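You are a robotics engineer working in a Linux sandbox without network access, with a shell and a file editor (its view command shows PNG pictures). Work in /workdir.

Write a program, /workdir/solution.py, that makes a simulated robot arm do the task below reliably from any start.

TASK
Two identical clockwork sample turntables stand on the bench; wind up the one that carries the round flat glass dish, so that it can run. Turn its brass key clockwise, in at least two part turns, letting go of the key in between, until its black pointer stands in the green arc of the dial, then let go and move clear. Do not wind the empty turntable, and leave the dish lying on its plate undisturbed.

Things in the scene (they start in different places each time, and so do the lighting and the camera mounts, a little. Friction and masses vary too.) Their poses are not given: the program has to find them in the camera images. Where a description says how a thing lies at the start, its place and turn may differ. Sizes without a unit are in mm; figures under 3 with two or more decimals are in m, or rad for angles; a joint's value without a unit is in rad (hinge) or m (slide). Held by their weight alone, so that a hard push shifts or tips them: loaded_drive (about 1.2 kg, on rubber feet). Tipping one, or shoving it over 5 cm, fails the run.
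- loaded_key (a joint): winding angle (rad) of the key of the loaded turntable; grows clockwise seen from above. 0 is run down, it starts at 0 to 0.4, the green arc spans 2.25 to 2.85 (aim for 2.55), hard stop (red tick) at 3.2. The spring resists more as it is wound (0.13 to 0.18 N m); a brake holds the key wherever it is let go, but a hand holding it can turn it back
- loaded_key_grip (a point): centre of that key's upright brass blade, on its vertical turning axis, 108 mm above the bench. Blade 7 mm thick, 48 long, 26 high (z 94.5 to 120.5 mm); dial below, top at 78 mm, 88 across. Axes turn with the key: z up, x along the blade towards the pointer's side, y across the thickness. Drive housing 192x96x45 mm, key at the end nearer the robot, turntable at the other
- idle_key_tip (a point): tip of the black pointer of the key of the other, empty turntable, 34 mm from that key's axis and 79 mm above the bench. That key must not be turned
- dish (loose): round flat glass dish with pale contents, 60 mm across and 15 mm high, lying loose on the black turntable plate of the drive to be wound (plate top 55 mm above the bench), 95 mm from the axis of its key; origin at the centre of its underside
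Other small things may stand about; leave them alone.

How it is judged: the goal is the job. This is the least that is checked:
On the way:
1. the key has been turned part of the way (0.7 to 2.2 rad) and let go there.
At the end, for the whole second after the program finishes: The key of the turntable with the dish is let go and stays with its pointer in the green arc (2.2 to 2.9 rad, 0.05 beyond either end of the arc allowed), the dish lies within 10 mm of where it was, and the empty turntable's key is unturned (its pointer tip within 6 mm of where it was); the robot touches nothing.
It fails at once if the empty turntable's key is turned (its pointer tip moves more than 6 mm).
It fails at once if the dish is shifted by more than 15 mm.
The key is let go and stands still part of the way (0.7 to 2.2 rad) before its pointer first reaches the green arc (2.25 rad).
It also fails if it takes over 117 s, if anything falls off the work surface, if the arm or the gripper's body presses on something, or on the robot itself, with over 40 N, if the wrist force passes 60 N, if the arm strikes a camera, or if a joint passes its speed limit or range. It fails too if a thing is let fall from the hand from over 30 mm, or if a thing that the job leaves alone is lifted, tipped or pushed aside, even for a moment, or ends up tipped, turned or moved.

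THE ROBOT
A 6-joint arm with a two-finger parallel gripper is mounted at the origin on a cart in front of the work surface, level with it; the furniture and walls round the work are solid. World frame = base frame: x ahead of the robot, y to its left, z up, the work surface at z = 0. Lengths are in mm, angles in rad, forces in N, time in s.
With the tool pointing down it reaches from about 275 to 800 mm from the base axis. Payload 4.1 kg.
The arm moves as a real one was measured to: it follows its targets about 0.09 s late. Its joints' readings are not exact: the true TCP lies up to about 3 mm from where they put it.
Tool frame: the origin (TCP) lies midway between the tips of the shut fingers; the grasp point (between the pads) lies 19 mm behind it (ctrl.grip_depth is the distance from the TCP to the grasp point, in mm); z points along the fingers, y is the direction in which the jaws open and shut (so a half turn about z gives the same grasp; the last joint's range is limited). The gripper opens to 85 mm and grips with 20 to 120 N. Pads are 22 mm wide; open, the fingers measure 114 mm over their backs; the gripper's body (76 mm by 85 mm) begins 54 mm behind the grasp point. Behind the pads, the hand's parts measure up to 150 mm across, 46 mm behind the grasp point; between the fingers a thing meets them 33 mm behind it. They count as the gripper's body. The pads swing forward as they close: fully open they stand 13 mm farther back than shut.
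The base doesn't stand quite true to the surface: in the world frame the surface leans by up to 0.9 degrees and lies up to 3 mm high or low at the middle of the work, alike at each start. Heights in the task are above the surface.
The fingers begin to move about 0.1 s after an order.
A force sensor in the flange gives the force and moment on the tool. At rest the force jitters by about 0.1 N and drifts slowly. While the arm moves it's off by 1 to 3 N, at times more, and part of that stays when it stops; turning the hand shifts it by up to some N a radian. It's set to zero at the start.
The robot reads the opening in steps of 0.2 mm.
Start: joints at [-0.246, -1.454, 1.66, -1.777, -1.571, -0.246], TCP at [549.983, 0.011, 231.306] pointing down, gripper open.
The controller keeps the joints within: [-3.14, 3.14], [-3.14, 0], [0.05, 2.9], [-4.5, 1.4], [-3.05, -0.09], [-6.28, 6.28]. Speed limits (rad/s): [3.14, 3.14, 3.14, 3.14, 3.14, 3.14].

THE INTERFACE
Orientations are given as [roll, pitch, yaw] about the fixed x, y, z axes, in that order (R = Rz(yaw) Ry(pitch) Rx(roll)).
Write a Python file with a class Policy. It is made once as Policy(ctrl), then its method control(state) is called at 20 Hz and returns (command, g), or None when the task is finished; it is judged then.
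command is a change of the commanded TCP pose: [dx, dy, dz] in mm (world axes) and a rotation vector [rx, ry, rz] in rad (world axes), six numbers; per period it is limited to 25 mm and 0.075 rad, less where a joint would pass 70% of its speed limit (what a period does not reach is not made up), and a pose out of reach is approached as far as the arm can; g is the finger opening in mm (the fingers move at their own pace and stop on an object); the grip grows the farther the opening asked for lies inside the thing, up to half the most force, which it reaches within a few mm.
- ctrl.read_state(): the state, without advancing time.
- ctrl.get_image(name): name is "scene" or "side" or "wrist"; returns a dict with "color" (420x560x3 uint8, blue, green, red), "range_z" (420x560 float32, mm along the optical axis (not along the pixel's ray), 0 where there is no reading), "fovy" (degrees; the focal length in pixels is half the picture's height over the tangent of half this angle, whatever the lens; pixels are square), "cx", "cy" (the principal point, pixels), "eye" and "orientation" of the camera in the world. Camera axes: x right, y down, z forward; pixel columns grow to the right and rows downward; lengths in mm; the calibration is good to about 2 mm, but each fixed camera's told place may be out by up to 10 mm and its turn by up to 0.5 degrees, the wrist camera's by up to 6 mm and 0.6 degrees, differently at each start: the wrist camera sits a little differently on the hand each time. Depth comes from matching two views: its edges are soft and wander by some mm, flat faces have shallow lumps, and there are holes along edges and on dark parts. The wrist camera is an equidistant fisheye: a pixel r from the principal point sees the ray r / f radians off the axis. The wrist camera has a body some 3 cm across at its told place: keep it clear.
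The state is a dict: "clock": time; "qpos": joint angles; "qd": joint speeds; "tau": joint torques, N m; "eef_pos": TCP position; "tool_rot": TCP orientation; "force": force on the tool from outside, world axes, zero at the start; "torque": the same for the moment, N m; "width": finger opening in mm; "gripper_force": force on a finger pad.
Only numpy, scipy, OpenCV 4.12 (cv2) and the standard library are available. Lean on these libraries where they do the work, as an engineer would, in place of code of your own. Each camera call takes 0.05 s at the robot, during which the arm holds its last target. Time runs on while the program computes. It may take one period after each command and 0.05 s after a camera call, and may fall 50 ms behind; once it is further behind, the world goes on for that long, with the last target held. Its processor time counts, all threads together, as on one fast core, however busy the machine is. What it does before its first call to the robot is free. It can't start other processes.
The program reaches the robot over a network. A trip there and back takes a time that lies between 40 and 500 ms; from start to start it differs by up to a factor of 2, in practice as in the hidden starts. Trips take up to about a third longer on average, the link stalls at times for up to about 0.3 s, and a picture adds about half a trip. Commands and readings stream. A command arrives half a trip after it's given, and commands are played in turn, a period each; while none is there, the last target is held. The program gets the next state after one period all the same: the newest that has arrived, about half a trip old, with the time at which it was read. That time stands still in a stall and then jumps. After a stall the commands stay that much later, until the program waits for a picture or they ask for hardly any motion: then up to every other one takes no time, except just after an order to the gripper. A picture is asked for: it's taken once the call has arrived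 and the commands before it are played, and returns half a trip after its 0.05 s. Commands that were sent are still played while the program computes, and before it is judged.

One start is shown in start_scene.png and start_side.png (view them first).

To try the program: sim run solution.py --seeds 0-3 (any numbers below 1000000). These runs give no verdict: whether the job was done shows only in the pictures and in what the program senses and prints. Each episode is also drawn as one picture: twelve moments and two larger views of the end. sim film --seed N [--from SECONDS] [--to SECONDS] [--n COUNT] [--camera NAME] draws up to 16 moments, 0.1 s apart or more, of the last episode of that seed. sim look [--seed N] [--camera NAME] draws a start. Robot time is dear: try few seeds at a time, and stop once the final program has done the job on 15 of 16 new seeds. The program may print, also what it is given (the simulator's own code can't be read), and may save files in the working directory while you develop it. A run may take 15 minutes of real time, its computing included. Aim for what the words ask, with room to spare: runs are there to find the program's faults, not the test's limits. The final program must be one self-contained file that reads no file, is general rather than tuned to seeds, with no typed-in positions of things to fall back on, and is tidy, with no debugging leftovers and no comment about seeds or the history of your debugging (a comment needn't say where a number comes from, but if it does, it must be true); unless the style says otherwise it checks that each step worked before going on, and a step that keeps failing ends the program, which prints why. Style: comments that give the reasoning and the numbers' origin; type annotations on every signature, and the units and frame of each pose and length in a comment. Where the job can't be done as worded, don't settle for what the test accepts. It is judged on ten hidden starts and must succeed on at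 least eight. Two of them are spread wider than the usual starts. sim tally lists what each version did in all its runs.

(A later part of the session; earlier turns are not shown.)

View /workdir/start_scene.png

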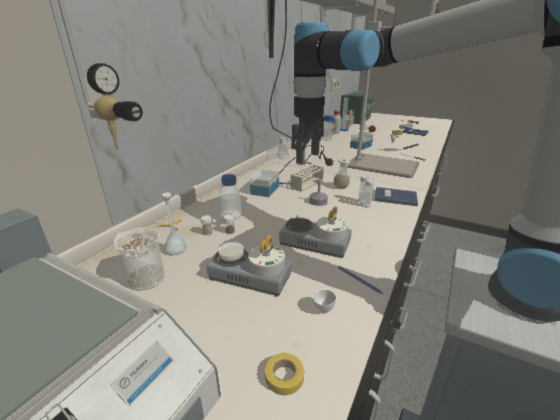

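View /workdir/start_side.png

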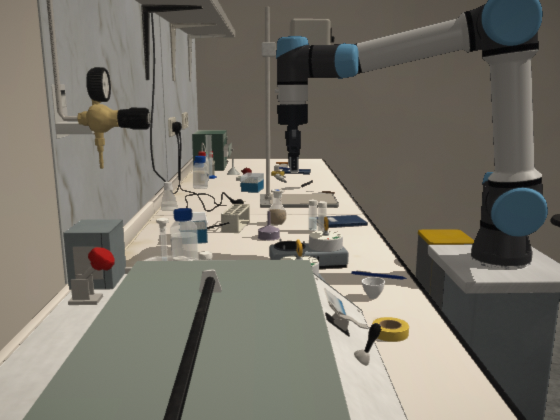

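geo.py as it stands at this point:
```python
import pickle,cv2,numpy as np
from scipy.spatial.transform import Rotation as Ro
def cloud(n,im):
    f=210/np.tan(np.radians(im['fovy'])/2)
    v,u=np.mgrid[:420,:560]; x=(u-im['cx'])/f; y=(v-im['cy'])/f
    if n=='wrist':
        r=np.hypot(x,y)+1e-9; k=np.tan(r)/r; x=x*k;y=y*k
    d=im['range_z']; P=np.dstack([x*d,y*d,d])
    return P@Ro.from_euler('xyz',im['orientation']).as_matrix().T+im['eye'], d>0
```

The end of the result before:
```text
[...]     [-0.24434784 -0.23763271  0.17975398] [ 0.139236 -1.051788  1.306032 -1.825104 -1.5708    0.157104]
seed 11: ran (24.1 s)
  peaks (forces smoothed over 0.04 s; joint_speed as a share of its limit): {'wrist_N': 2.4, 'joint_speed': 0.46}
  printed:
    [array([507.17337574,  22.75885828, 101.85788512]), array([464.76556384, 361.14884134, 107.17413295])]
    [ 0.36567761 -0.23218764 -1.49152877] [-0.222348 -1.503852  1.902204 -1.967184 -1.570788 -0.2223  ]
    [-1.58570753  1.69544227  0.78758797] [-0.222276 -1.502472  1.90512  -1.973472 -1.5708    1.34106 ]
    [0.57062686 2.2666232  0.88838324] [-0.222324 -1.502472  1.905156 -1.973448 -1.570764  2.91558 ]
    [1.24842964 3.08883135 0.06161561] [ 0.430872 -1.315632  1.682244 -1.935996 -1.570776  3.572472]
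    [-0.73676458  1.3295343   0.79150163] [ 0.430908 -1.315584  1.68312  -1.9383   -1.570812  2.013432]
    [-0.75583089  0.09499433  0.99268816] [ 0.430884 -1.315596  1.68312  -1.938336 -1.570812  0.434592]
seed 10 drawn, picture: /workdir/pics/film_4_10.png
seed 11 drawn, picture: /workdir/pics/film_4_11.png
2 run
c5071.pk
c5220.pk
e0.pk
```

```bash
cd /workdir; python3 -c "
import pickle,cv2,numpy as np
for f in ('c5071','c5220'):
    L=pickle.load(open(f'data/{f}.pk','rb')); I=[im['color'] for n,im,st in L[2:]]
    cv2.imwrite(f'm_{f}.png',np.vstack([np.hstack(I[i:i+3]) for i in (0,3,6)]))
"
```

View /workdir/m_c5071.png

View /workdir/m_c5220.png

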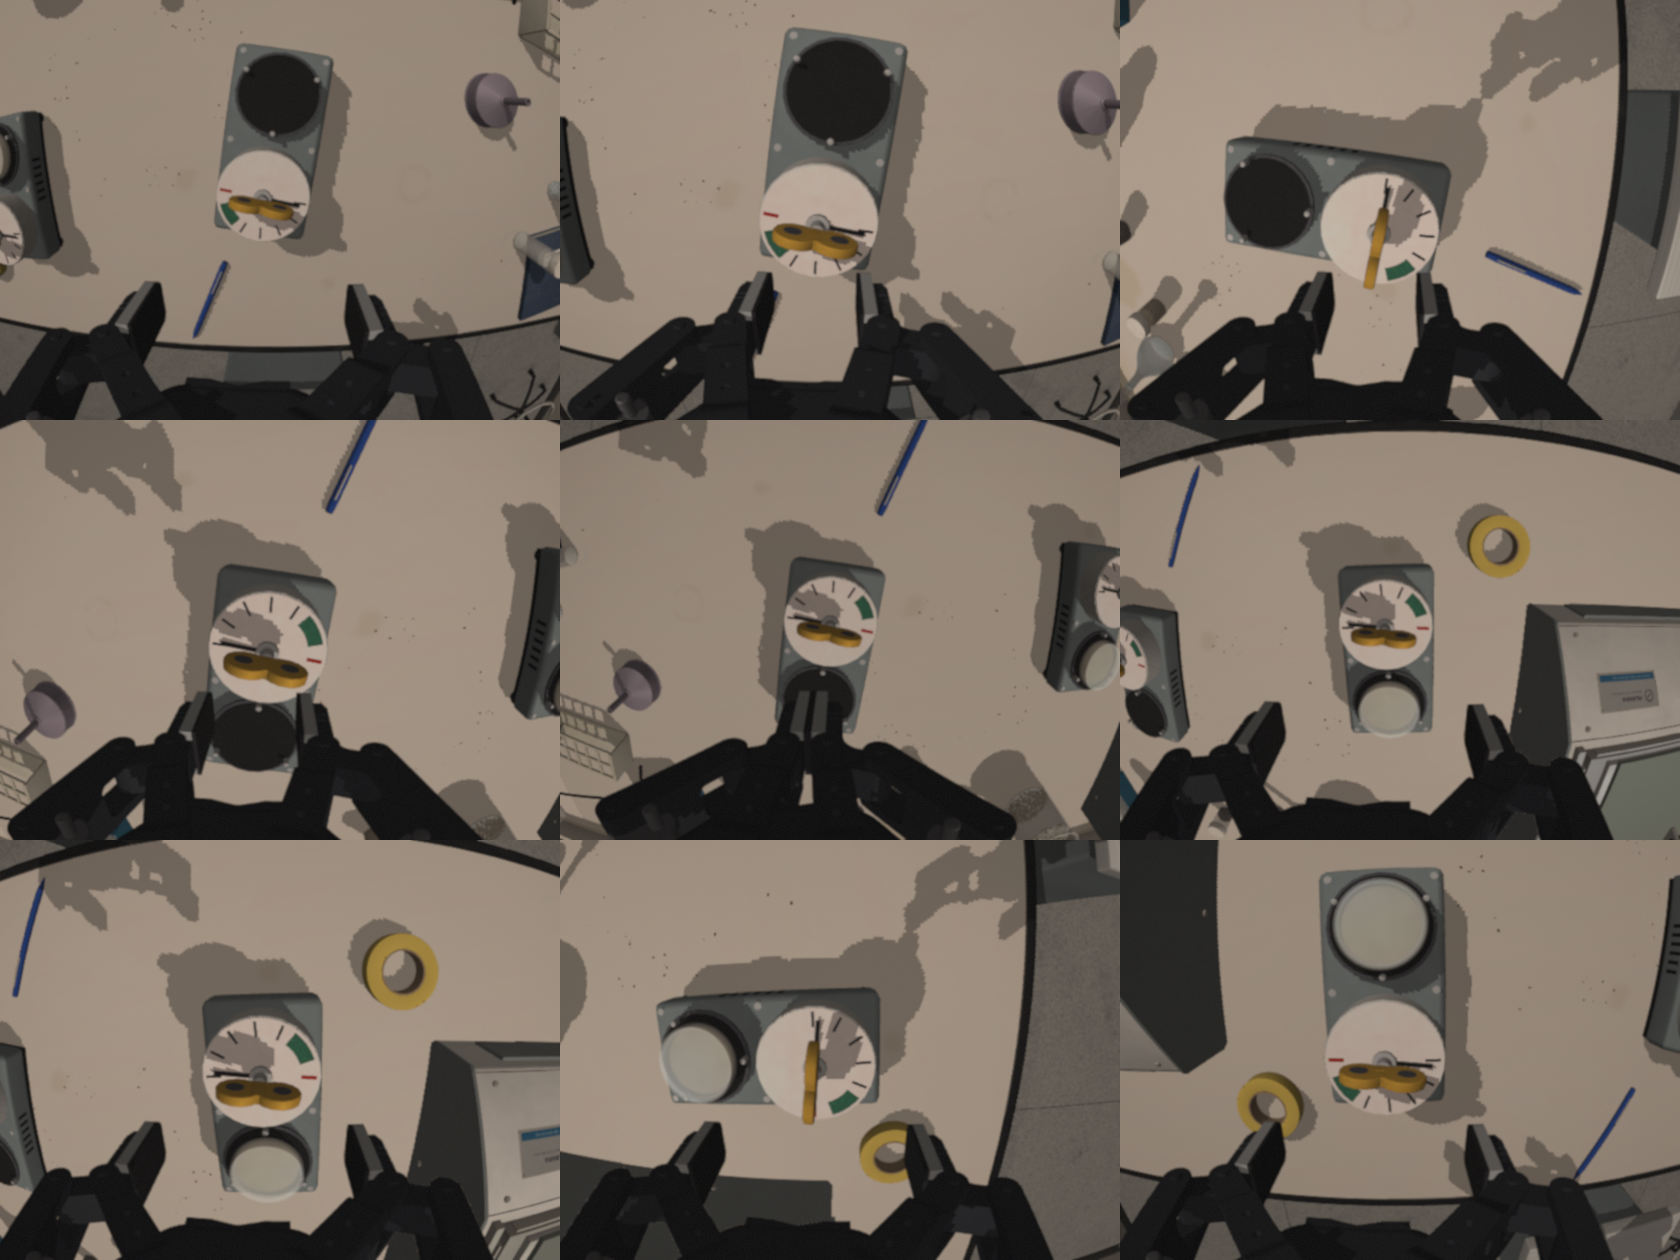

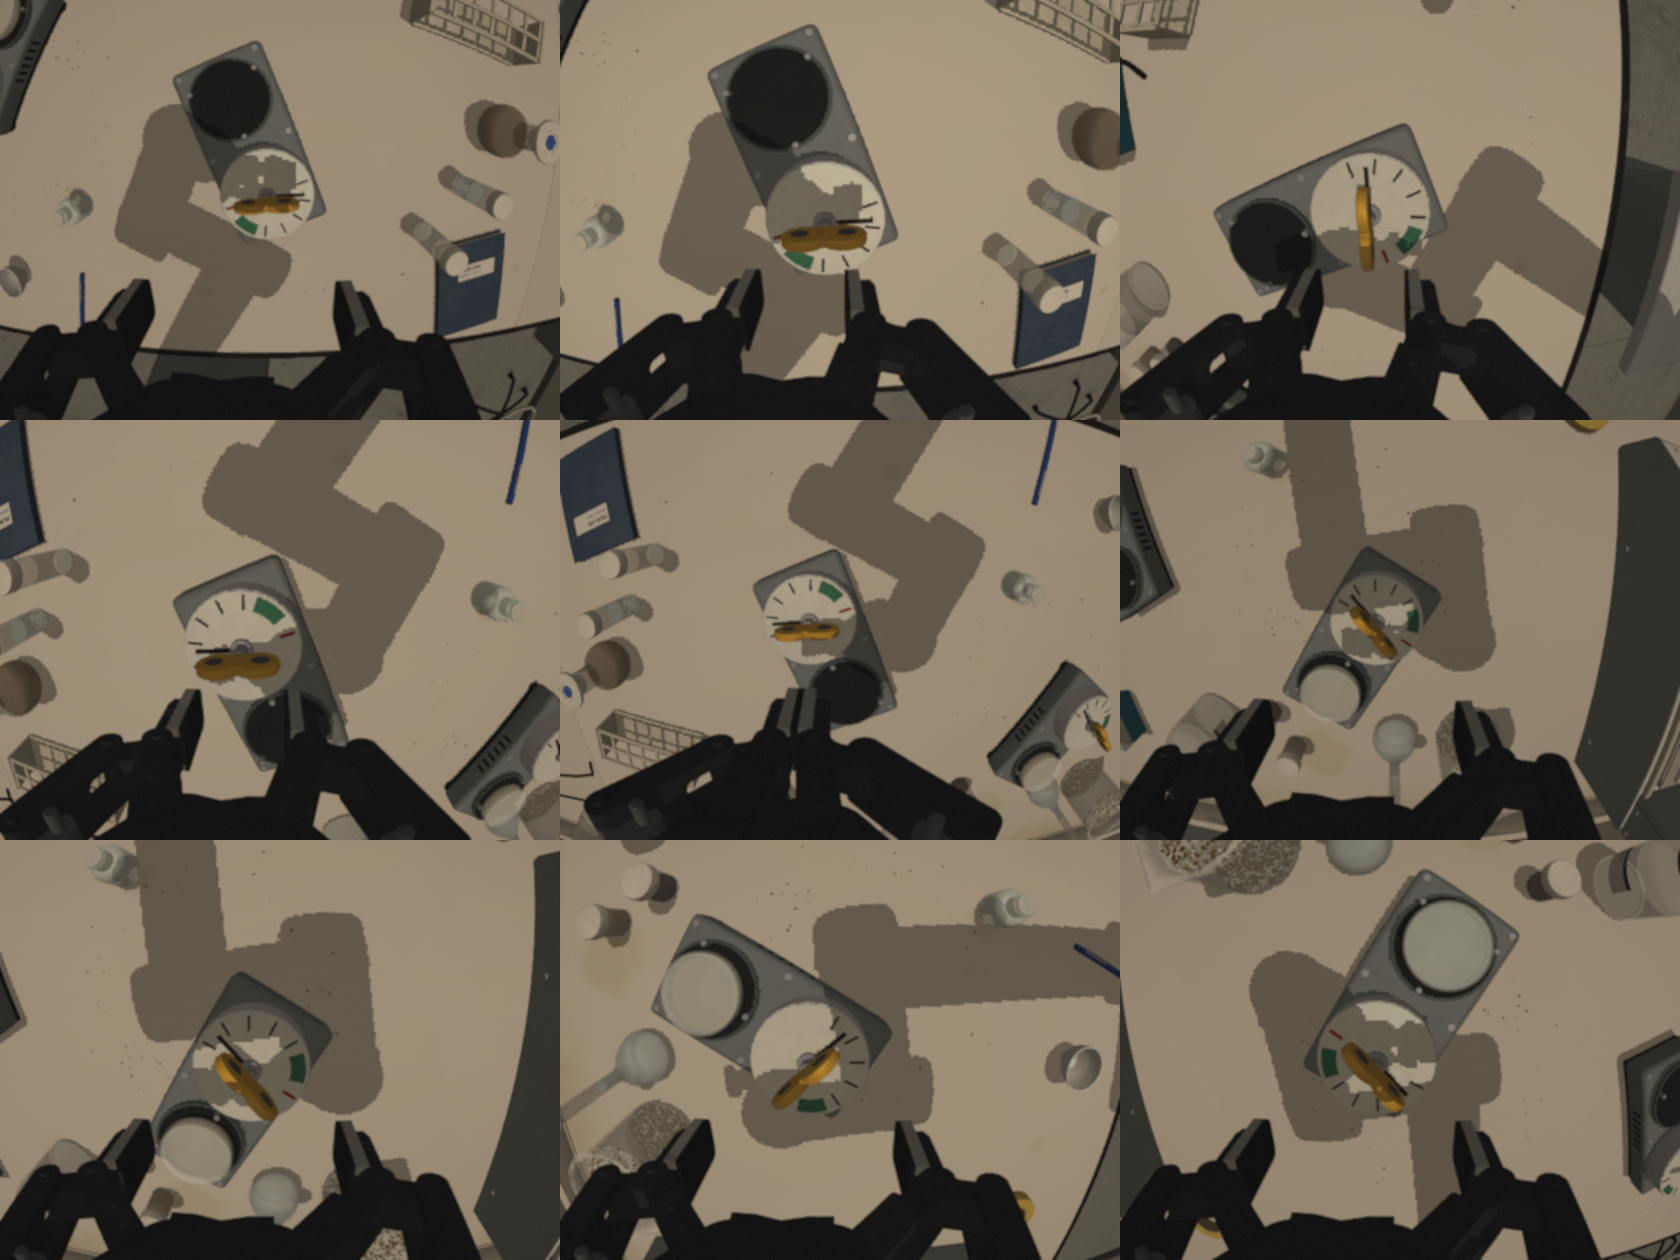

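```bash
cd /workdir; cat > v3.py <<'E'
from geo import *
from scipy.optimize import least_squares
def proj(im,P):
    f=210/np.tan(np.radians(im['fovy'])/2)
    C=(P-im['eye'])@Ro.from_euler('xyz',im['orientation']).as_matrix()
    r=np.hypot(C[...,0],C[...,1]); k=f*np.arctan2(r,C[...,2])/r
    return (C[...,0]*k+im['cx']).astype('f'),(C[...,1]*k+im['cy']).astype('f')
rows=[]
for f in ('c5071','c5220'):
  L=pickle.load(open(f'data/{f}.pk','rb'))
  for idx in ((3,4,5),(8,9,10)):
    row=[];row2=[]
    for i in idx:
        n,im,st=L[i]; P,ok=cloud(n,im); c=st['eef_pos'][:2].copy()
        for it in range(6):
            m=ok&(np.linalg.norm(P[...,:2]-c,axis=2)<55)&(abs(P[...,2]-78)<12)
            z=np.median(P[m][:,2]); m&=abs(P[...,2]-z)<4
            c=np.array(cv2.minEnclosingCircle(P[m][:,:2].astype('f'))[0])
        hsv=cv2.cvtColor(im['color'],cv2.COLOR_BGR2HSV)
        b=ok&(hsv[...,0]>8)&(hsv[...,0]<32)&(hsv[...,1]>130)&(P[...,2]>z+15)&(np.linalg.norm(P[...,:2]-c,axis=2)<35)
        t=b&(P[...,2]>z+36)
        print(f,i,c.round(1),round(z,1),np.percentile(P[b][:,2]-z,[50,90,99]).round(1),cv2.minAreaRect(P[t][:,:2].astype('f')))
        g=(np.arange(400)-199.5)*.27
        X,Y=np.meshgrid(g,-g); W=np.dstack([X+c[0],Y+c[1],X*0+z])
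        u,v=proj(im,W); r=cv2.remap(im['color'],u,v,cv2.INTER_CUBIC); r=cv2.convertScaleAbs(r,alpha=1.3); cv2.circle(r,(200,200),int(44/.27),(255,0,0),1); row.append(r)
    rows.append(np.hstack(row))
  for i in (3,4,6):
    n,im,st=L[i]; P,ok=cloud(n,im)
    T=(P-st['eef_pos'])@Ro.from_euler('xyz',st['tool_rot']).as_matrix()
    m=ok&(abs(T[...,0])<25)&(abs(T[...,1])<40)&(T[...,2]>-30)&(T[...,2]<15)
    print('  finger',st['width'],m.sum(),np.percentile(T[m],[1,10,50,90,97,99],axis=0).round(1).T.tolist())
cv2.imwrite('m.png',np.vstack(rows))
E
python3 v3.py
```

View /workdir/m.png

```text
c5071 3 [503.   19.7] 75.1 [38.7 44.5 45.6] ((503.4327087402344, 22.752174377441406), (51.102874755859375, 10.533571243286133), 76.92527770996094)
c5071 4 [504.4  33.5] 75.1 [42.2 45.  46. ] ((506.8690490722656, 31.008508682250977), (50.96006393432617, 6.521418571472168), 77.89307403564453)
c5071 5 [516.6  32.7] 75.3 [39.  44.2 45.6] ((516.1880493164062, 29.07652473449707), (50.52101516723633, 10.347949028015137), 76.49128723144531)
c5071 8 [475.3 363.3] 76.8 [39.1 44.4 45.6] ((477.317626953125, 362.8917541503906), (50.06361389160156, 11.245830535888672), 85.65811157226562)
c5071 9 [465.  368.2] 76.6 [41.9 44.6 45.5] ((467.04827880859375, 364.34454345703125), (51.38829803466797, 6.99401330947876), 85.29421997070312)
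c5071 10 [464.2 355.9] 76.6 [39.7 44.6 45.9] ((464.3553466796875, 356.1921691894531), (48.631866455078125, 10.775578498840332), 86.68673706054688)
  finger 39.95 1876 [[-21.0, -7.7, 2.1, 5.5, 5.8, 6.1], [-33.2, -26.0, -17.0, 32.7, 35.3, 36.9], [-29.6, -27.6, -18.6, -5.8, 3.1, 8.5]]
  finger 39.95 1990 [[-21.7, -8.6, 2.1, 5.6, 6.0, 6.1], [-34.6, -25.9, -17.0, 31.6, 34.6, 36.9], [-29.8, -27.7, -18.6, -5.8, 2.7, 9.4]]
  finger 0.0 1734 [[-19.5, -1.2, 3.8, 5.8, 6.1, 6.3], [-23.7, -7.5, 3.7, 14.0, 16.2, 20.4], [-29.7, -27.5, -18.6, -6.8, 1.8, 6.3]]
c5220 3 [ 519.6 -133.2] 72.0 [40.  45.  46.1] ((519.020751953125, -133.5557098388672), (11.04448413848877, 50.7470703125), 2.2236416339874268)
c5220 4 [ 527.9 -131.5] 72.1 [41.7 45.1 46.2] ((528.2384033203125, -132.6212158203125), (8.01858901977539, 51.758277893066406), 3.5913474559783936)
c5220 5 [ 530.4 -137.7] 72.2 [39.4 44.4 45.6] ((530.781005859375, -139.42889404296875), (11.248695373535156, 51.0716552734375), 2.257936954498291)
c5220 8 [673.8 224.4] 72.4 [39.8 44.7 45.9] ((673.016845703125, 221.57156372070312), (50.14531326293945, 10.98065185546875), 40.4736442565918)
c5220 9 [672.  232.3] 72.3 [40.2 44.8 46. ] ((670.496826171875, 230.6005859375), (51.38977813720703, 9.138733863830566), 39.937294006347656)
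c5220 10 [663.5 229.1] 72.2 [39.9 44.7 46. ] ((663.3662719726562, 230.20458984375), (52.136962890625, 9.576943397521973), 39.867774963378906)
  finger 39.95 1938 [[-19.4, -6.9, 2.7, 6.1, 6.4, 6.6], [-37.3, -32.1, -22.5, 27.1, 29.9, 33.7], [-29.7, -27.6, -17.4, -5.3, 4.3, 9.5]]
  finger 39.95 2060 [[-20.4, -7.7, 2.4, 6.1, 6.4, 6.6], [-37.3, -31.4, -22.5, 27.5, 30.7, 33.7], [-29.7, -27.4, -17.8, -4.1, 6.2, 11.7]]
  finger 0.0 1703 [[-16.1, 0.9, 5.2, 6.2, 6.5, 6.7], [-22.7, -12.9, -1.6, 8.1, 10.3, 23.4], [-29.8, -27.2, -18.0, -5.3, 3.0, 7.6]]
```

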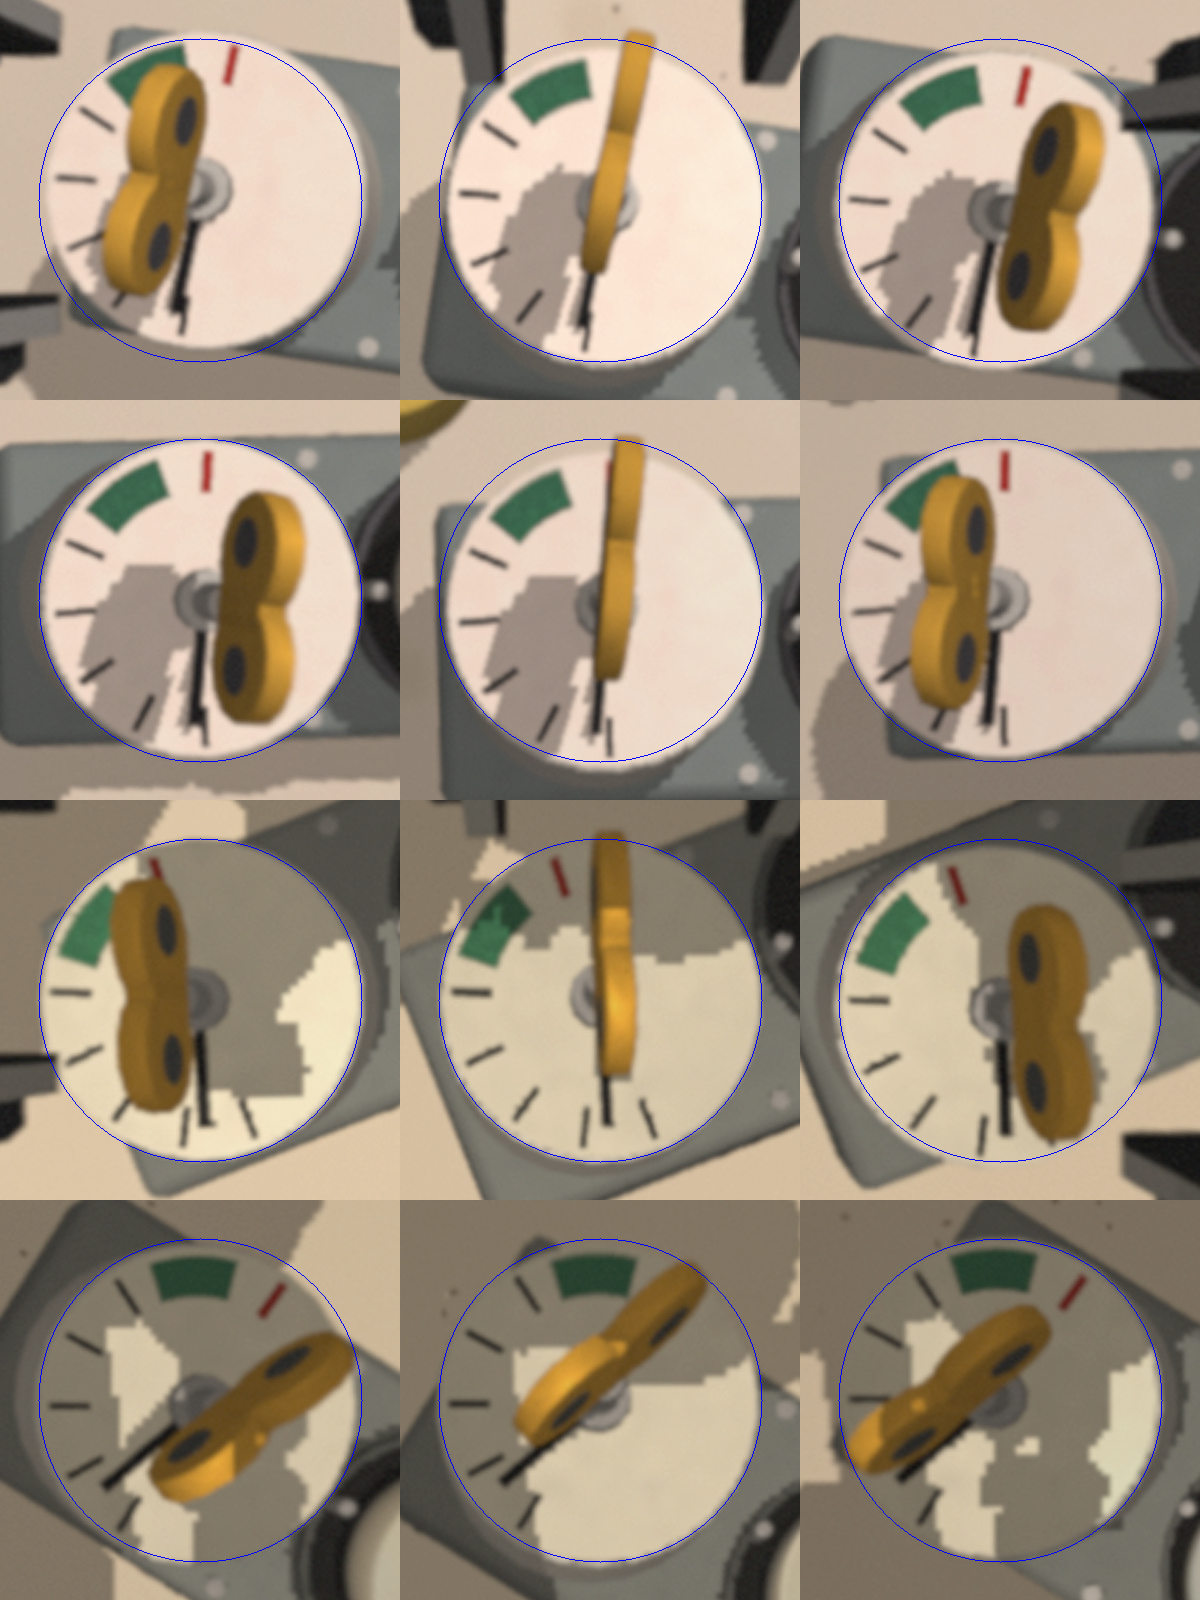

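```bash
cd /workdir; cat > v4.py <<'E'
from geo import *
H=np.zeros((1300,700),'f')
for f in ('c5071','c5220','e0'):
  for n,im,st in pickle.load(open(f'data/{f}.pk','rb')):
    if n=='side': continue
    P,ok=cloud(n,im); m=ok&(im['range_z']>185)&(P[...,0]>300)&(P[...,0]<1000)&(P[...,1]>-600)&(P[...,1]<700)&(P[...,2]<400)&(np.linalg.norm(P[...,:2]-st['eef_pos'][:2],axis=2)>100)
    Q=P[m]; np.maximum.at(H,((699.99-Q[:,1]).astype(int),(Q[:,0]-300).astype(int)),Q[:,2])
H=cv2.dilate(H,np.ones((3,3)))
c=cv2.applyColorMap(np.clip(H/300*255,0,255).astype(np.uint8),cv2.COLORMAP_TURBO)
for y in range(-500,700,100): cv2.putText(c,str(y),(0,700-y),0,.5,(255,255,255))
for x in range(400,1000,100): cv2.putText(c,str(x),(x-300,1290),0,.5,(255,255,255))
cv2.imwrite('m.png',c)
for y in range(380,620,20): print(y,H[700-y,100:450:30].round())
E
python3 v4.py
```

View /workdir/m.png

```text
380 [19. 78. 74. 75. 67. 77. 77. 16. 19.  5.  4.  5.]
400 [  7.  42. 134.  46.  42.  45.  68.  46.  13.   6.   5. 111.]
420 [  8.   9.   7.   7.   7.  30. 102.  26.  11.   6.   4.  12.]
440 [11.  8.  6.  6.  9.  7. 33.  6. 19. 33.  6. 21.]
460 [27. 20.  9.  7.  7.  9. 23. 11.  8.  6.  5.  8.]
480 [84. 22.  7.  8. 43.  7.  7.  8.  7.  7.  8.  4.]
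500 [ 27.  23.   8.  96.   7. 109.   7.   6.   7.  54. 122.   7.]
520 [ 20.   8.  92. 113. 138. 165. 166. 165. 161. 157. 164. 156.]
540 [  8.   9.  91. 116. 138. 167. 177. 177. 177. 176. 175. 176.]
560 [  8.  10.  91. 114. 140. 183. 191. 191. 191. 191. 187. 188.]
580 [ 13.  20.  91. 116. 139. 187. 192. 194. 193. 191. 191. 192.]
600 [  8.  18.  92. 116. 140. 188. 193. 193. 192. 193. 193. 192.]
```

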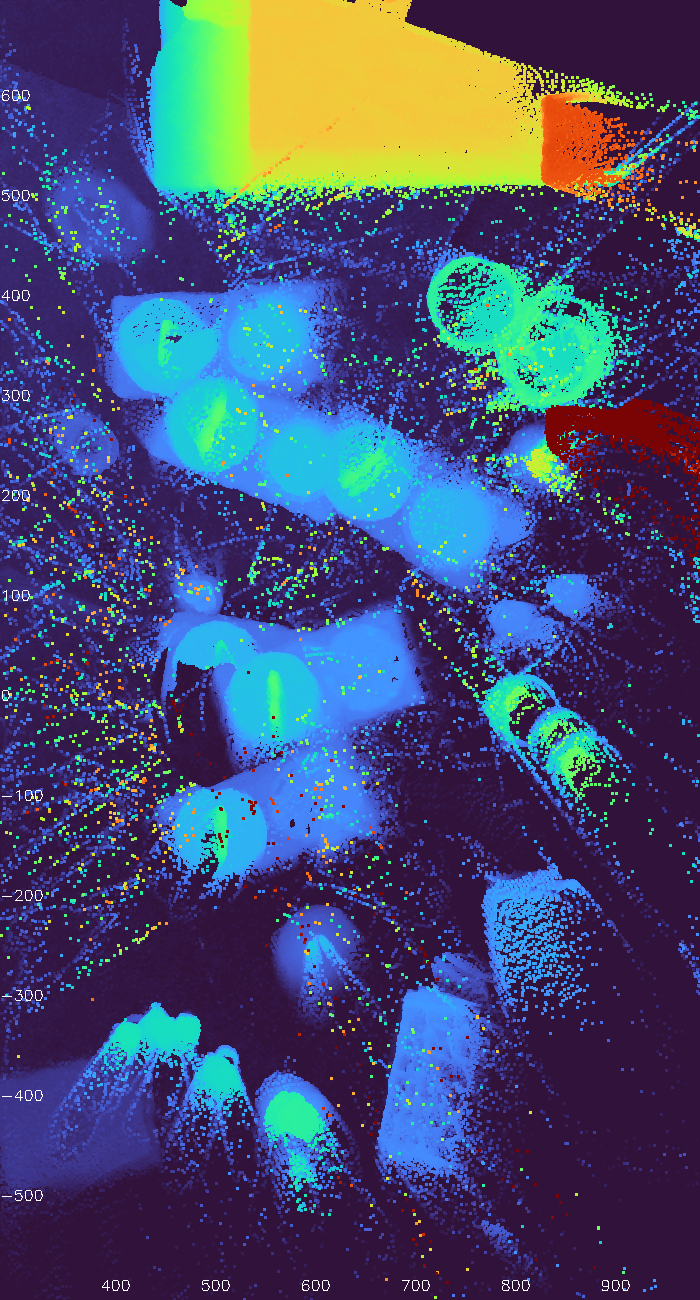

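```bash
cd /workdir; cat > solution.py <<'E'
"""Wind the clockwork turntable that carries the dish until its pointer is in the green arc.

1. Spot the brass keys, and look at each from above until the one with the dish is found.
2. Look at that dial from three hand headings. The wrist camera's mounting error turns with
   the hand and the dial does not, which separates the two and gives the key's true axis.
3. Grip the blade, turn about that axis, let go, lift and read the dial; first to half way,
   then to the middle of the green arc.

Lengths are in mm, angles in rad, forces in N. Points and directions are in the world frame
unless a comment says otherwise. A "heading" is an angle about world z, anticlockwise from x
seen from above; a "winding" is an angle on the dial, clockwise from its zero tick.
"""
from collections.abc import Generator
from dataclasses import dataclass
from typing import Any, Optional

import cv2
import numpy as np
from scipy import ndimage, optimize
from scipy.spatial.transform import Rotation

Command = tuple[np.ndarray, float]  # (world pose change [mm, rad], finger opening [mm])
Steps = Generator[Command, None, Any]

# The drive, from the task. Heights are in mm above the bench.
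DIAL_TOP = 78.0
DIAL_RADIUS = 44.0
BLADE_TOP = 120.5
BLADE_LENGTH = 48.0
BLADE_THICKNESS = 7.0
PLATE_TOP = 55.0
DISH_TOP = 70.0
DISH_DISTANCE = 95.0  # mm from the key's axis
GREEN_ARC = (2.25, 2.85)  # winding
RED_TICK = 3.2  # winding
START_WINDING = 0.2  # middle of 0 to 0.4
# The dial's print, measured in rectified wrist pictures.
BLACK_TICKS = (0.0, 0.5, 1.0, 1.5, 2.0)  # winding
MARK_RADII = (30.0, 40.0)  # mm from the axis

# (winding to aim for, error accepted): the middles of the 0.7 to 2.2 window and of the arc.
STAGES = ((1.45, 0.4), (2.55, 0.12))
TRIES = 3  # of any one step, before the program gives up
LAST_GRIP_TIME = 98.0  # s; a later turn might not be finished within the 117 s allowed

# TCP heights in mm above the dial.
GRIP_HEIGHT = 21.0  # 4.5 up the blade: the pads hold it well with the camera's 6 of error
LOOK_HEIGHT = 82.0  # fingertips 40 clear of the blade
TRAVEL_HEIGHT = 155.0  # about the start height; the bench's clutter is under 200 tall
# Finger openings in mm.
OPEN = 50.0  # leaves the dial in view and 21 on each side of the blade
NEARLY_SHUT = BLADE_THICKNESS + 7.0
SHUT = BLADE_THICKNESS - 3.0
# Peak speeds per 50 ms period, well inside the 25 mm and 0.075 rad the controller plays whole.
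FAST = (12.0, 0.06)  # mm, rad
SLOW = (4.0, 0.035)  # mm, rad
FORCE_LIMIT = 20.0  # N; far above the sensor's 3 N of error, far below the 60 N allowed


class StepFailed(Exception):
    """A step did not work; the message says why."""


def wrap(angle: float, period: float = 2 * np.pi) -> float:
    """The equivalent of an angle (rad) that lies within half a period of zero."""
    return (angle + period / 2) % period - period / 2


def polar(radius: Any, heading: Any) -> np.ndarray:
    """World xy offsets (mm, last axis) of radii (mm) at headings (rad), broadcast together."""
    return np.stack([radius * np.cos(heading), radius * np.sin(heading)], axis=-1)


class Picture:
    """A colour and depth picture, with the world point (mm) that each pixel sees."""

    def __init__(self, image: dict[str, Any], fisheye: bool) -> None:
        self.colour = image["color"]
        depth = image["range_z"]  # mm along the optical axis
        self.eye = np.asarray(image["eye"])  # mm, world
        self.axes = Rotation.from_euler("xyz", image["orientation"]).as_matrix()  # camera to world
        self.focal = depth.shape[0] / 2 / np.tan(np.radians(image["fovy"]) / 2)  # pixels
        self.principal = np.array([image["cx"], image["cy"]])  # pixels
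        rays = (np.dstack(np.indices(depth.shape)[::-1]) - self.principal) / self.focal
        if fisheye:
            off_axis = np.maximum(np.linalg.norm(rays, axis=2, keepdims=True), 1e-9)
            rays *= np.tan(off_axis) / off_axis
        self.points = np.dstack([rays * depth[..., None], depth]) @ self.axes.T + self.eye
        self.valid = depth > 0
        # Brass has hue 20 and saturation 140 to 190; the bench and the dial are much paler.
        hsv = cv2.cvtColor(self.colour, cv2.COLOR_BGR2HSV)
        self.brass = cv2.inRange(hsv, (10, 115, 30), (30, 255, 255)) > 0

    def near(self, xy: np.ndarray, radius: float) -> np.ndarray:
        """Mask of the pixels that see something within radius (mm) of a world xy (mm)."""
        return self.valid & (np.linalg.norm(self.points[..., :2] - xy[:2], axis=2) < radius)

    def rectify(self, layer: np.ndarray, points: np.ndarray) -> np.ndarray:
        """Sample a layer of a fisheye picture where it sees a grid of world points (mm)."""
        local = (points - self.eye) @ self.axes  # mm, camera frame
        aside = np.maximum(np.linalg.norm(local[..., :2], axis=2, keepdims=True), 1e-9)
        pixels = local[..., :2] * self.focal * np.arctan2(aside, local[..., 2:]) / aside
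        return cv2.remap(layer.astype(np.float32), (pixels + self.principal).astype(np.float32),
                         None, cv2.INTER_LINEAR, borderMode=cv2.BORDER_REPLICATE)


@dataclass
class Dial:
    """A dial and its key as one wrist picture shows them."""
    centre: np.ndarray  # mm, world: where the key's axis meets the dial's face
    zero: float  # rad: heading of the zero tick
    blade: float  # rad: heading of the blade, either end

    def winding(self, expected: float) -> float:
        """The key's winding (rad). Of the blade's two ends, the pointer is the expected one."""
        return expected + wrap(self.zero - self.blade - expected, np.pi)


def spot_keys(picture: Picture) -> list[np.ndarray]:
    """Rough dial centres (mm, world): brass at the blade's height over a disc at the dial's."""
    z = picture.points[..., 2]
    reach = np.linalg.norm(picture.points[..., :2], axis=2)
    # The height bands allow 20 mm for a fixed camera's pose error and the bench's lean.
    blade = (picture.valid & picture.brass & (z > DIAL_TOP + 5) & (z < BLADE_TOP + 20)
             & (reach > 275) & (reach < 800))
    left = picture.points[blade]
    found = []
    while len(left):
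        together = np.linalg.norm(left[:, :2] - left[0, :2], axis=1) < 1.5 * BLADE_LENGTH
        key, left = left[together], left[~together]
        xy = np.median(key[:, :2], axis=0)
        face = picture.near(xy, DIAL_RADIUS) & ~picture.brass & (abs(z - DIAL_TOP) < 20)
        if len(key) >= 5 and face.sum() > 2 * len(key):
            found.append(np.append(xy, np.median(z[face])))
    return found


def fit_marks(picture: Picture, guess: np.ndarray) -> Optional[tuple[np.ndarray, float]]:
    """Match the dial's print near a centre (mm, world; good to 6 mm, at the face's height).

    Returns the centre (mm, world) and the zero tick's heading (rad), or None if the print is
    not there. The print is used because colour edges are sharp, where depth edges wander.
    """
    pitch, half = 0.5, 56.0  # mm: pixel size and half width of the rectified view
    axis = np.arange(-half, half + pitch, pitch)
    grid = guess + np.dstack([*np.meshgrid(axis, axis, indexing="ij"), np.zeros((len(axis),) * 2)])
    # In logarithms a shadow is only an offset, so the marks stand out alike in light and shade.
    log = np.log(picture.rectify(picture.colour, grid) + 4)
    raised = picture.valid & (picture.points[..., 2] > guess[2] + 12)
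    clear = picture.rectify(raised | picture.brass, grid) < 0.5
    disc = cv2.getStructuringElement(cv2.MORPH_ELLIPSE, (11, 11))  # wider than a tick
    lines = np.clip(cv2.morphologyEx(log[..., 1], cv2.MORPH_BLACKHAT, disc), 0, 1) * clear
    tint = log[..., 1] - log[..., 2]  # green over red: the arc is 0.8 above the white face
    green = np.clip((tint - np.median(tint) - 0.2) / 0.4, 0, 1) * clear

    radii = np.linspace(*MARK_RADII, 9)[:, None]
    tick_angles = np.array([*BLACK_TICKS, RED_TICK])
    arc_angles = np.linspace(*GREEN_ARC, 13)

    def match(poses: np.ndarray, layers: list[np.ndarray]) -> np.ndarray:
        """Mean response (ticks, arc) for each row [dx, dy (mm, world), zero heading (rad)]."""
        responses = []
        for layer, angles in zip(layers, (tick_angles, arc_angles)):
            xy = poses[:, None, None, :2] + polar(radii, poses[:, None, None, 2] - angles)
            cells = np.moveaxis((xy + half) / pitch, -1, 0)
            responses.append(ndimage.map_coordinates(layer, cells, order=1).mean(axis=(1, 2)))
        return np.array(responses)

    # Search every heading on blurred layers, then refine on sharp ones. The arc settles which
    # tick is which; the ticks weigh more, as they are thin and give the finer position.
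    weights = np.array([2.0, 1.0])
    coarse = [cv2.GaussianBlur(layer, (0, 0), 1.2 / pitch) for layer in (lines, green)]
    fine = [cv2.GaussianBlur(layer, (0, 0), 0.6 / pitch) for layer in (lines, green)]
    poses = np.mgrid[-6:6.1:2, -6:6.1:2, -np.pi:np.pi:0.06].reshape(3, -1).T
    start = poses[np.argmax(weights @ match(poses, coarse))]
    best = optimize.minimize(
        lambda pose: -(weights @ match(pose[None], fine))[0], start, method="Nelder-Mead",
        options={"initial_simplex": start + np.vstack([np.zeros(3), np.diag([1, 1, 0.03])]),
                 "xatol": 2e-3}).x
    ticks, arc = match(best[None], fine)[:, 0]
    if ticks < 0.15 or arc < 0.1:
        return None
    return guess + np.append(best[:2], 0), float(best[2])


def find_dial(picture: Picture, guess: np.ndarray) -> Optional[Dial]:
    """Measure the dial near a rough centre (mm, world) in a wrist picture; None if it is not."""
    height = picture.points[..., 2] - guess[2]
    brass = picture.near(guess, 60) & picture.brass & (height > 10) & (height < 65)
    if brass.sum() < 50:
        return None
    blade = picture.points[brass]
    xy = np.median(blade[:, :2], axis=0)
    face = picture.near(xy, DIAL_RADIUS - 8) & ~picture.brass & (abs(height) < 20)
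    if face.sum() < 200:
        return None
    face_z = np.median(picture.points[face][:, 2])
    # Only the blade's upper half: soft depth edges smear the lower down towards the dial.
    top = blade[blade[:, 2] > face_z + BLADE_TOP - DIAL_TOP - 13][:, :2].astype(np.float32)
    if len(top) < 30:
        return None
    dx, dy, *middle = cv2.fitLine(top, cv2.DIST_HUBER, 0, 0.01, 0.001).ravel()
    along = np.array([dx, dy], float)
    ends = np.percentile((top - middle) @ along, [2, 98])
    if abs(ends[1] - ends[0] - BLADE_LENGTH) > 12:
        return None
    marks = fit_marks(picture, np.append(middle + along * ends.mean(), face_z))
    return None if marks is None else Dial(*marks, float(np.arctan2(dy, dx)))


def carries_dish(picture: Picture, dial: Dial) -> bool:
    """Whether the drive's plate, a quarter turn anticlockwise of the zero tick, holds the dish."""
    plate = picture.near(dial.centre[:2] + polar(DISH_DISTANCE, dial.zero + np.pi / 2), 20)
    if plate.sum() < 50:
        return False
    height = np.median(picture.points[plate][:, 2]) - dial.centre[2] + DIAL_TOP  # above the bench
    white = np.median(picture.colour[picture.near(dial.centre, DIAL_RADIUS) & ~picture.brass])
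    # The black plate is under a quarter as bright as the dial, the dish over half even in shade.
    pale = np.median(picture.colour[plate]) > 0.35 * white
    return bool(pale and height > (PLATE_TOP + DISH_TOP) / 2)


def bench_slope(picture: Picture, dial: Dial) -> np.ndarray:
    """The bench's rise per mm of world x and y around a dial, by a fit that ignores clutter."""
    level = abs(picture.points[..., 2] - dial.centre[2] + DIAL_TOP) < 8
    points = (picture.points[picture.near(dial.centre, 220) & level] - dial.centre)[::40]
    design = np.column_stack([points[:, :2], np.ones(len(points))])
    return optimize.least_squares(lambda plane: design @ plane - points[:, 2],
                                  [0, 0, -DIAL_TOP], loss="cauchy").x[:2]


def split_errors(yaws: np.ndarray, seen: np.ndarray) -> tuple[np.ndarray, np.ndarray, float]:
    """Split xy vectors seen at several hand headings (rad) as seen = true + Rz(yaw) bias.

    Returns true (world), bias (in axes that turn with the hand) and the largest misfit, all in
    the unit of seen. With vectors as complex numbers the model is linear.
    """
    design = np.column_stack([np.ones(len(yaws)), np.exp(1j * yaws)])
    target = seen @ [1, 1j]
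    fit = np.linalg.lstsq(design, target, rcond=None)[0]
    true, bias = np.column_stack([fit.real, fit.imag])
    return true, bias, float(abs(design @ fit - target).max())


class Policy:
    """Runs the job as a generator that yields one command per control period."""

    def __init__(self, ctrl: Any) -> None:
        self.ctrl = ctrl
        self.state = ctrl.read_state()
        # The commanded pose. The hand points down, turned by yaw and then leant by tilt.
        self.position = np.array(self.state["eef_pos"])  # mm, world, TCP
        self.yaw = float(self.state["tool_rot"][2])  # rad: heading of tool x, the camera's side
        self.tilt = np.zeros(3)  # rad, world rotation vector
        self.opening = OPEN  # mm
        self.camera_bias = np.zeros(2)  # mm, axes turning with the hand: error of a seen dial
        self.clear_position: Optional[np.ndarray] = None  # mm, world: way out while at the key
        self.steps = self.run()

    def control(self, state: dict[str, Any]) -> Optional[Command]:
        self.state = state
        return next(self.steps, None)

    # Motion

    @staticmethod
    def orientation(yaw: float, tilt: np.ndarray) -> Rotation:
        """Tool to world rotation for a heading (rad) and a lean (rad, world rotation vector)."""
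        return Rotation.from_rotvec(tilt) * Rotation.from_euler("xyz", [np.pi, 0, yaw])

    def hold(self, periods: int) -> Steps:
        for _ in range(periods):
            yield np.zeros(6), self.opening

    def step(self, position: np.ndarray, yaw: float, tilt: np.ndarray) -> Command:
        """The command that takes the TCP to a position (mm, world), heading and lean (rad)."""
        turn = self.orientation(yaw, tilt) * self.orientation(self.yaw, self.tilt).inv()
        command = np.concatenate([position - self.position, turn.as_rotvec()])
        self.position, self.yaw, self.tilt = position, yaw, tilt
        return command, self.opening

    def move(self, position: np.ndarray, yaw: float, speed: tuple[float, float] = FAST,
             tilt: Optional[np.ndarray] = None, guarded: bool = True) -> Steps:
        """Move the TCP smoothly to a position (mm, world), heading and lean (rad), and settle."""
        start = np.concatenate([self.position, [self.yaw], self.tilt])
        goal = np.concatenate([position, [yaw], self.tilt if tilt is None else tilt])
        periods = max(np.linalg.norm(position - self.position) / speed[0],
                      abs(yaw - self.yaw) / speed[1], 4)
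        # A cosine ramp peaks at pi/2 times its mean speed.
        for phase in np.linspace(0, np.pi, int(np.ceil(periods * np.pi / 2)) + 1)[1:]:
            pose = start + (goal - start) * (1 - np.cos(phase)) / 2
            yield self.step(pose[:3], pose[3], pose[4:])
            if guarded:
                self.check_force()
        yield from self.settle(guarded)

    def settle(self, guarded: bool) -> Steps:
        """Wait until the readings, which come late, show the arm at rest at its target."""
        target = self.orientation(self.yaw, self.tilt)
        for _ in range(60):  # 3 s: several times the slowest trip plus a stall
            yield from self.hold(1)
            if guarded:
                self.check_force()
            turn = (Rotation.from_euler("xyz", self.state["tool_rot"]) * target.inv()).magnitude()
            if (np.linalg.norm(self.state["eef_pos"] - self.position) < 1.0 and turn < 0.01
                    and np.abs(self.state["qd"]).max() < 0.02):
                return
        raise StepFailed(f"the arm did not reach {self.position.round()} mm")

    def check_force(self) -> None:
        force = np.linalg.norm(self.state["force"])
        if force > FORCE_LIMIT:
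            raise StepFailed(f"the hand met a force of {force:.0f} N")

    def set_fingers(self, opening: float, reading: tuple[float, float]) -> Steps:
        """Order an opening (mm); returns whether the fingers came to rest in a range (mm)."""
        self.opening = opening
        arrived = 0
        for _ in range(60):  # 3 s, as for the arm
            yield from self.hold(1)
            arrived = arrived + 1 if reading[0] <= self.state["width"] <= reading[1] else 0
            if arrived == 6:
                return True
        return False

    # Looking

    def picture(self, camera: str) -> Picture:
        return Picture(self.ctrl.get_image(camera), fisheye=camera == "wrist")

    def look_at(self, guess: np.ndarray) -> Steps:
        """Returns a wrist picture and the dial it shows near a centre (mm, world), or None."""
        for _ in range(TRIES):
            picture = self.picture("wrist")
            dial = find_dial(picture, guess)
            yield from self.hold(1)
            if dial is not None:
                break
        return picture, dial

    def find_loaded_drive(self) -> Steps:
        """Visit each key that a camera shows; returns the dial of the drive with the dish."""
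        visited: list[np.ndarray] = []  # mm, world
        for survey in range(TRIES):
            if survey:  # From higher up the wrist camera sees more and the arm hides less.
                yield from self.move(self.position + [0, 0, 80], self.yaw)
            cameras = ("wrist", "scene", "side") if survey else ("wrist", "scene")
            waiting = [key for camera in cameras for key in spot_keys(self.picture(camera))]
            while waiting:
                guess = waiting.pop(0)
                if any(np.linalg.norm(guess[:2] - seen[:2]) < DIAL_RADIUS for seen in visited):
                    continue
                yield from self.move(guess + [0, 0, TRAVEL_HEIGHT], self.yaw)
                picture, dial = yield from self.look_at(guess)
                if dial is not None and carries_dish(picture, dial):
                    return dial
                visited.append(guess)
                waiting = spot_keys(picture) + waiting
            visited.clear()
        raise StepFailed("no turntable with a dish was found")

    def locate_axis(self, rough: Dial) -> Steps:
        """Calibrate the wrist camera on the dial; returns the dial and its axis (unit, world).

        The views span the headings of the winding itself, which keeps the camera on the printed
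        side of the blade. They end at the zero tick, ready for the first grip.
        """
        span = 2.6  # rad
        # Centring the span within a half turn of the hand keeps the last joint in its range.
        zero = self.yaw + wrap(rough.zero - span / 2 - self.yaw) + span / 2
        yaws = zero - np.array([span, span / 2, 0])
        for _ in range(TRIES):
            dials, slopes = [], []
            for yaw in yaws:
                yield from self.move(rough.centre + [0, 0, LOOK_HEIGHT], yaw)
                picture, dial = yield from self.look_at(rough.centre)
                if dial is None:
                    break
                dials.append(dial)
                slopes.append(bench_slope(picture, dial))
            else:
                centres = np.array([dial.centre for dial in dials])
                xy, self.camera_bias, misfit = split_errors(yaws, centres[:, :2])
                if misfit < 1.0:  # mm; three views overdetermine the fit, so a bad one shows
                    axis = np.append(-split_errors(yaws, np.array(slopes))[0], 1)
                    centre = np.append(xy, centres[:, 2].mean())
                    return Dial(centre, dials[-1].zero, dials[-1].blade), axis / np.linalg.norm(axis)
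            yaws += 0.15  # Other headings give other shadows and hide other marks.
        raise StepFailed("the views of the dial do not agree on where the key's axis is")

    def read_dial(self, before: Dial) -> Steps:
        """Returns the dial as it is now, seen from the look height with the camera's bias out."""
        _, dial = yield from self.look_at(before.centre)
        if dial is None:
            raise StepFailed("the dial could not be read after the turn")
        bias = Rotation.from_euler("z", self.yaw).apply(np.append(self.camera_bias, 0))
        dial.centre = dial.centre - bias
        shift = np.linalg.norm(dial.centre[:2] - before.centre[:2])
        if shift > 5:  # mm; two such shifts would use up the 10 mm the dish is allowed
            raise StepFailed(f"the drive slid {shift:.0f} mm during the turn")
        return dial

    # Winding

    def let_go(self) -> Steps:
        """Open the fingers and rise straight off the key."""
        if not (yield from self.set_fingers(OPEN, (OPEN / 2, np.inf))):
            raise StepFailed("the fingers did not open")
        clear, self.clear_position = self.clear_position, None
        yield from self.move(clear, self.yaw, guarded=False)

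    def turn_key(self, dial: Dial, axis: np.ndarray, angle: float) -> Steps:
        """Grip the blade, turn it clockwise by an angle (rad) about its axis, and let go.

        axis is a unit vector in the world. Returns whether the blade was in the grip.
        """
        # The hand leans with the bench, so that its turning does not rock the drive.
        tilt = np.cross([0, 0, 1], axis)
        yaw = self.yaw + wrap(dial.blade - self.yaw, np.pi)
        above = dial.centre + LOOK_HEIGHT * axis
        grip = dial.centre + GRIP_HEIGHT * axis
        yield from self.move(above, yaw, tilt=tilt)
        self.clear_position = above
        yield from self.move(grip, yaw, SLOW)
        # Closing in two stages keeps the pads slow when they meet the blade.
        yield from self.set_fingers(NEARLY_SHUT, (NEARLY_SHUT - 2, NEARLY_SHUT + 2))
        held = yield from self.set_fingers(SHUT, (BLADE_THICKNESS - 2, BLADE_THICKNESS + 2))
        if held:
            yield from self.move(grip, yaw - angle, SLOW)
        yield from self.let_go()
        return held

    def wind(self) -> Steps:
        """The whole job, ending with the hand above the key."""
        rough = yield from self.find_loaded_drive()
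        dial, axis = yield from self.locate_axis(rough)
        winding = dial.winding(START_WINDING)
        if abs(winding - START_WINDING) > 0.4:  # the start range and as much again
            raise StepFailed(f"the key reads {winding:.2f} rad, but should be nearly run down")
        for aim, tolerance in STAGES:
            for _ in range(TRIES):
                if self.state["clock"] > LAST_GRIP_TIME:
                    raise StepFailed(f"time ran out with the key at {winding:.2f} rad")
                held = yield from self.turn_key(dial, axis, aim - winding)
                dial = yield from self.read_dial(dial)
                winding = dial.winding(aim if held else winding)
                print(f"key let go at {winding:.2f} rad (aim {aim:.2f})")
                if abs(winding - aim) <= tolerance:
                    break
            else:
                raise StepFailed(f"the key stays at {winding:.2f} rad instead of {aim:.2f}")
        yield from self.move(dial.centre + TRAVEL_HEIGHT * axis, self.yaw)

    def run(self) -> Steps:
        try:
            yield from self.wind()
            print("done: the pointer is in the green arc and the hand is clear")
        except StepFailed as failure:
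            print(f"stopped: {failure}")
            if self.clear_position is not None:
                try:
                    yield from self.let_go()
                except StepFailed as second:
                    print(f"could not move clear either: {second}")
E
cat > t.py <<'E'
import pickle,time,glob,numpy as np,solution as S
for f in ('c5071','c5220','e0'):
    L=pickle.load(open(f'data/{f}.pk','rb')); R={}
    for i,(n,im,st) in enumerate(L):
        t=time.time(); p=S.Picture(im,n=='wrist'); K=S.spot_keys(p); print(f,i,n,[k.round() for k in K],round(time.time()-t,2))
        if n=='wrist':
          for k in K:
            t=time.time(); d=S.find_dial(p,k)
            if d is None: print('     none'); continue
            sl=S.bench_slope(p,d)
            print('     ',d.centre.round(2),'zero %.3f wind %.3f'%(d.zero,d.winding(.2)),S.carries_dish(p,d),np.degrees(sl).round(2),round(time.time()-t,2))
            if np.linalg.norm(k[:2]-st['eef_pos'][:2])<40: R[i]=(np.arctan2(p.axes[1,0],p.axes[0,0])+np.pi/2,d.centre[:2],np.degrees(sl))
    if f!='e0':
      for idx in ((3,4,5),(8,9,10)):
        y=np.array([R[i][0] for i in idx]); print(S.split_errors(y,np.array([R[i][1] for i in idx])),S.split_errors(y,np.array([R[i][2] for i in idx])))
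E
python3 t.py
```

```text
c5071 0 scene [array([506.,  26.,  75.]), array([463., 363.,  75.])] 0.06
c5071 1 wrist [array([506.,  21.,  75.])] 0.05
     none
c5071 2 wrist [array([506.,  21.,  75.])] 0.04
      [503.8   21.85  75.44] zero -1.731 wind 0.037 False [-0.41 -0.29] 0.12
c5071 3 wrist [array([506.,  23.,  75.])] 0.04
      [503.87  22.24  75.26] zero -1.731 wind 0.046 False [-0.4  -0.28] 0.12
c5071 4 wrist [array([506.,  25.,  75.])] 0.03
      [506.24  31.94  75.19] zero -1.726 wind 0.053 False [-0.81  0.27] 0.13
c5071 5 wrist [array([513.,  29.,  75.])] 0.04
      [515.4   29.59  75.52] zero -1.730 wind 0.044 False [-0.28  0.69] 0.16
c5071 6 wrist [array([514.,  30.,  75.])] 0.05
      [515.41  30.31  75.69] zero -1.730 wind 0.049 False [-0.28  0.68] 0.16
c5071 7 wrist [array([473., 363.,  77.]), array([520.,  55.,  72.])] 0.05
      [475.8  363.94  77.16] zero -1.549 wind 0.100 True [-0.33  0.76] 0.16
     none
c5071 8 wrist [array([474., 364.,  77.])] 0.05
      [475.73 363.17  77.07] zero -1.553 wind 0.099 True [-0.31  0.77] 0.17
c5071 9 wrist [array([466., 360.,  77.])] 0.06
      [466.62 365.85  76.75] zero -1.540 wind 0.111 True [-0.87  0.36] 0.17
c5071 10 wrist [array([467., 356.,  77.])] 0.06
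      [464.4  356.15  76.78] zero -1.547 wind 0.108 True [-0.48 -0.19] 0.18
(array([509.70621579,  25.97916525]), array([-5.82874057, -3.60456125]), 0.1894940521528708) (array([-0.33787075,  0.20360405]), array([-0.06072666, -0.48206673]), 0.007996282131048492)
(array([470.0791847 , 359.79471249]), array([-5.79576734, -3.49701099]), 0.2632888471298369) (array([-0.39333577,  0.28341824]), array([-0.08276483, -0.47999342]), 0.0045606029306775745)
c5220 0 scene [array([ 522., -125.,   73.]), array([666., 232.,  77.])] 0.05
c5220 1 wrist [array([661., 231.,  73.]), array([ 524., -130.,   71.])] 0.06
     none
      [ 520.55 -133.09   70.91] zero -1.187 wind 0.339 False [-0.33  0.46] 0.17
c5220 2 wrist [array([ 522., -133.,   72.])] 0.04
      [ 519.73 -132.47   71.75] zero -1.189 wind 0.314 False [-0.29  0.44] 0.17
c5220 3 wrist [array([ 523., -134.,   72.])] 0.05
      [ 519.6  -132.9    72.13] zero -1.187 wind 0.329 False [-0.28  0.45] 0.17
c5220 4 wrist [array([ 527., -135.,   72.])] 0.05
      [ 528.06 -131.28   72.15] zero -1.191 wind 0.328 False [-0.03  0.13] 0.17
c5220 5 wrist [array([ 527., -139.,   72.])] 0.05
      [ 529.77 -139.69   72.4 ] zero -1.191 wind 0.336 False [-0.35 -0.15] 0.17
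c5220 6 wrist [array([ 528., -140.,   72.]), array([664., 217.,  70.])] 0.07
      [ 529.77 -139.94   71.96] zero -1.191 wind 0.307 False [-0.35 -0.16] 0.17
     none
c5220 7 wrist [array([671., 223.,  72.])] 0.05
      [673.14 222.93  72.06] zero -2.131 wind 0.301 True [-0.37 -0.07] 0.17
c5220 8 wrist [array([670., 223.,  72.])] 0.05
      [673.2  223.12  72.55] zero -2.131 wind 0.284 True [-0.36 -0.05] 0.18
c5220 9 wrist [array([670., 228.,  72.])] 0.05
      [671.49 231.42  72.4 ] zero -2.134 wind 0.295 True [-0.05  0.2 ] 0.18
c5220 10 wrist [array([666., 229.,  72.])] 0.05
      [662.96 229.69  72.31] zero -2.133 wind 0.295 True [-0.31  0.53] 0.18
(array([ 524.67938857, -136.30975428]), array([-5.07056489,  3.38656895]), 0.03547341645781629) (array([-0.31857253,  0.15226882]), array([0.02865383, 0.29775288]), 0.008296260789332674)
(array([668.11162121, 226.37857276]), array([-5.09454008,  3.31190255]), 0.07912474692841867) (array([-0.33752031,  0.23603058]), array([0.02946853, 0.28974121]), 0.004744813625317446)
e0 0 scene [array([571.,  -6.,  73.]), array([512., 274.,  76.])] 0.06
e0 1 side [array([510., 257.,  69.]), array([517., 280.,  67.])] 0.05
e0 2 wrist [array([575.,  -2.,  78.]), array([511., 268.,  82.])] 0.06
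      [573.19   0.74  78.48] zero -1.245 wind 0.284 False [-0.39  0.7 ] 0.18
     none
e0 3 wrist [array([574.,   3.,  77.]), array([512., 271.,  81.])] 0.06
      [573.92   2.35  77.74] zero -1.248 wind 0.293 False [-0.43  0.71] 0.17
      [512.48 276.17  81.74] zero -1.944 wind 0.032 True [-0.44  0.71] 0.17
e0 4 scene [array([571.,  -2.,  73.]), array([511., 276.,  76.]), array([519., 290.,  76.])] 0.07
e0 5 wrist [array([574.,  10.,  76.]), array([514., 272.,  80.])] 0.06
      [574.68   1.96  76.47] zero -1.246 wind 0.285 False [-0.47  0.75] 0.17
      [513.41 275.65  80.68] zero -1.945 wind 0.017 True [-0.45  0.74] 0.17
```

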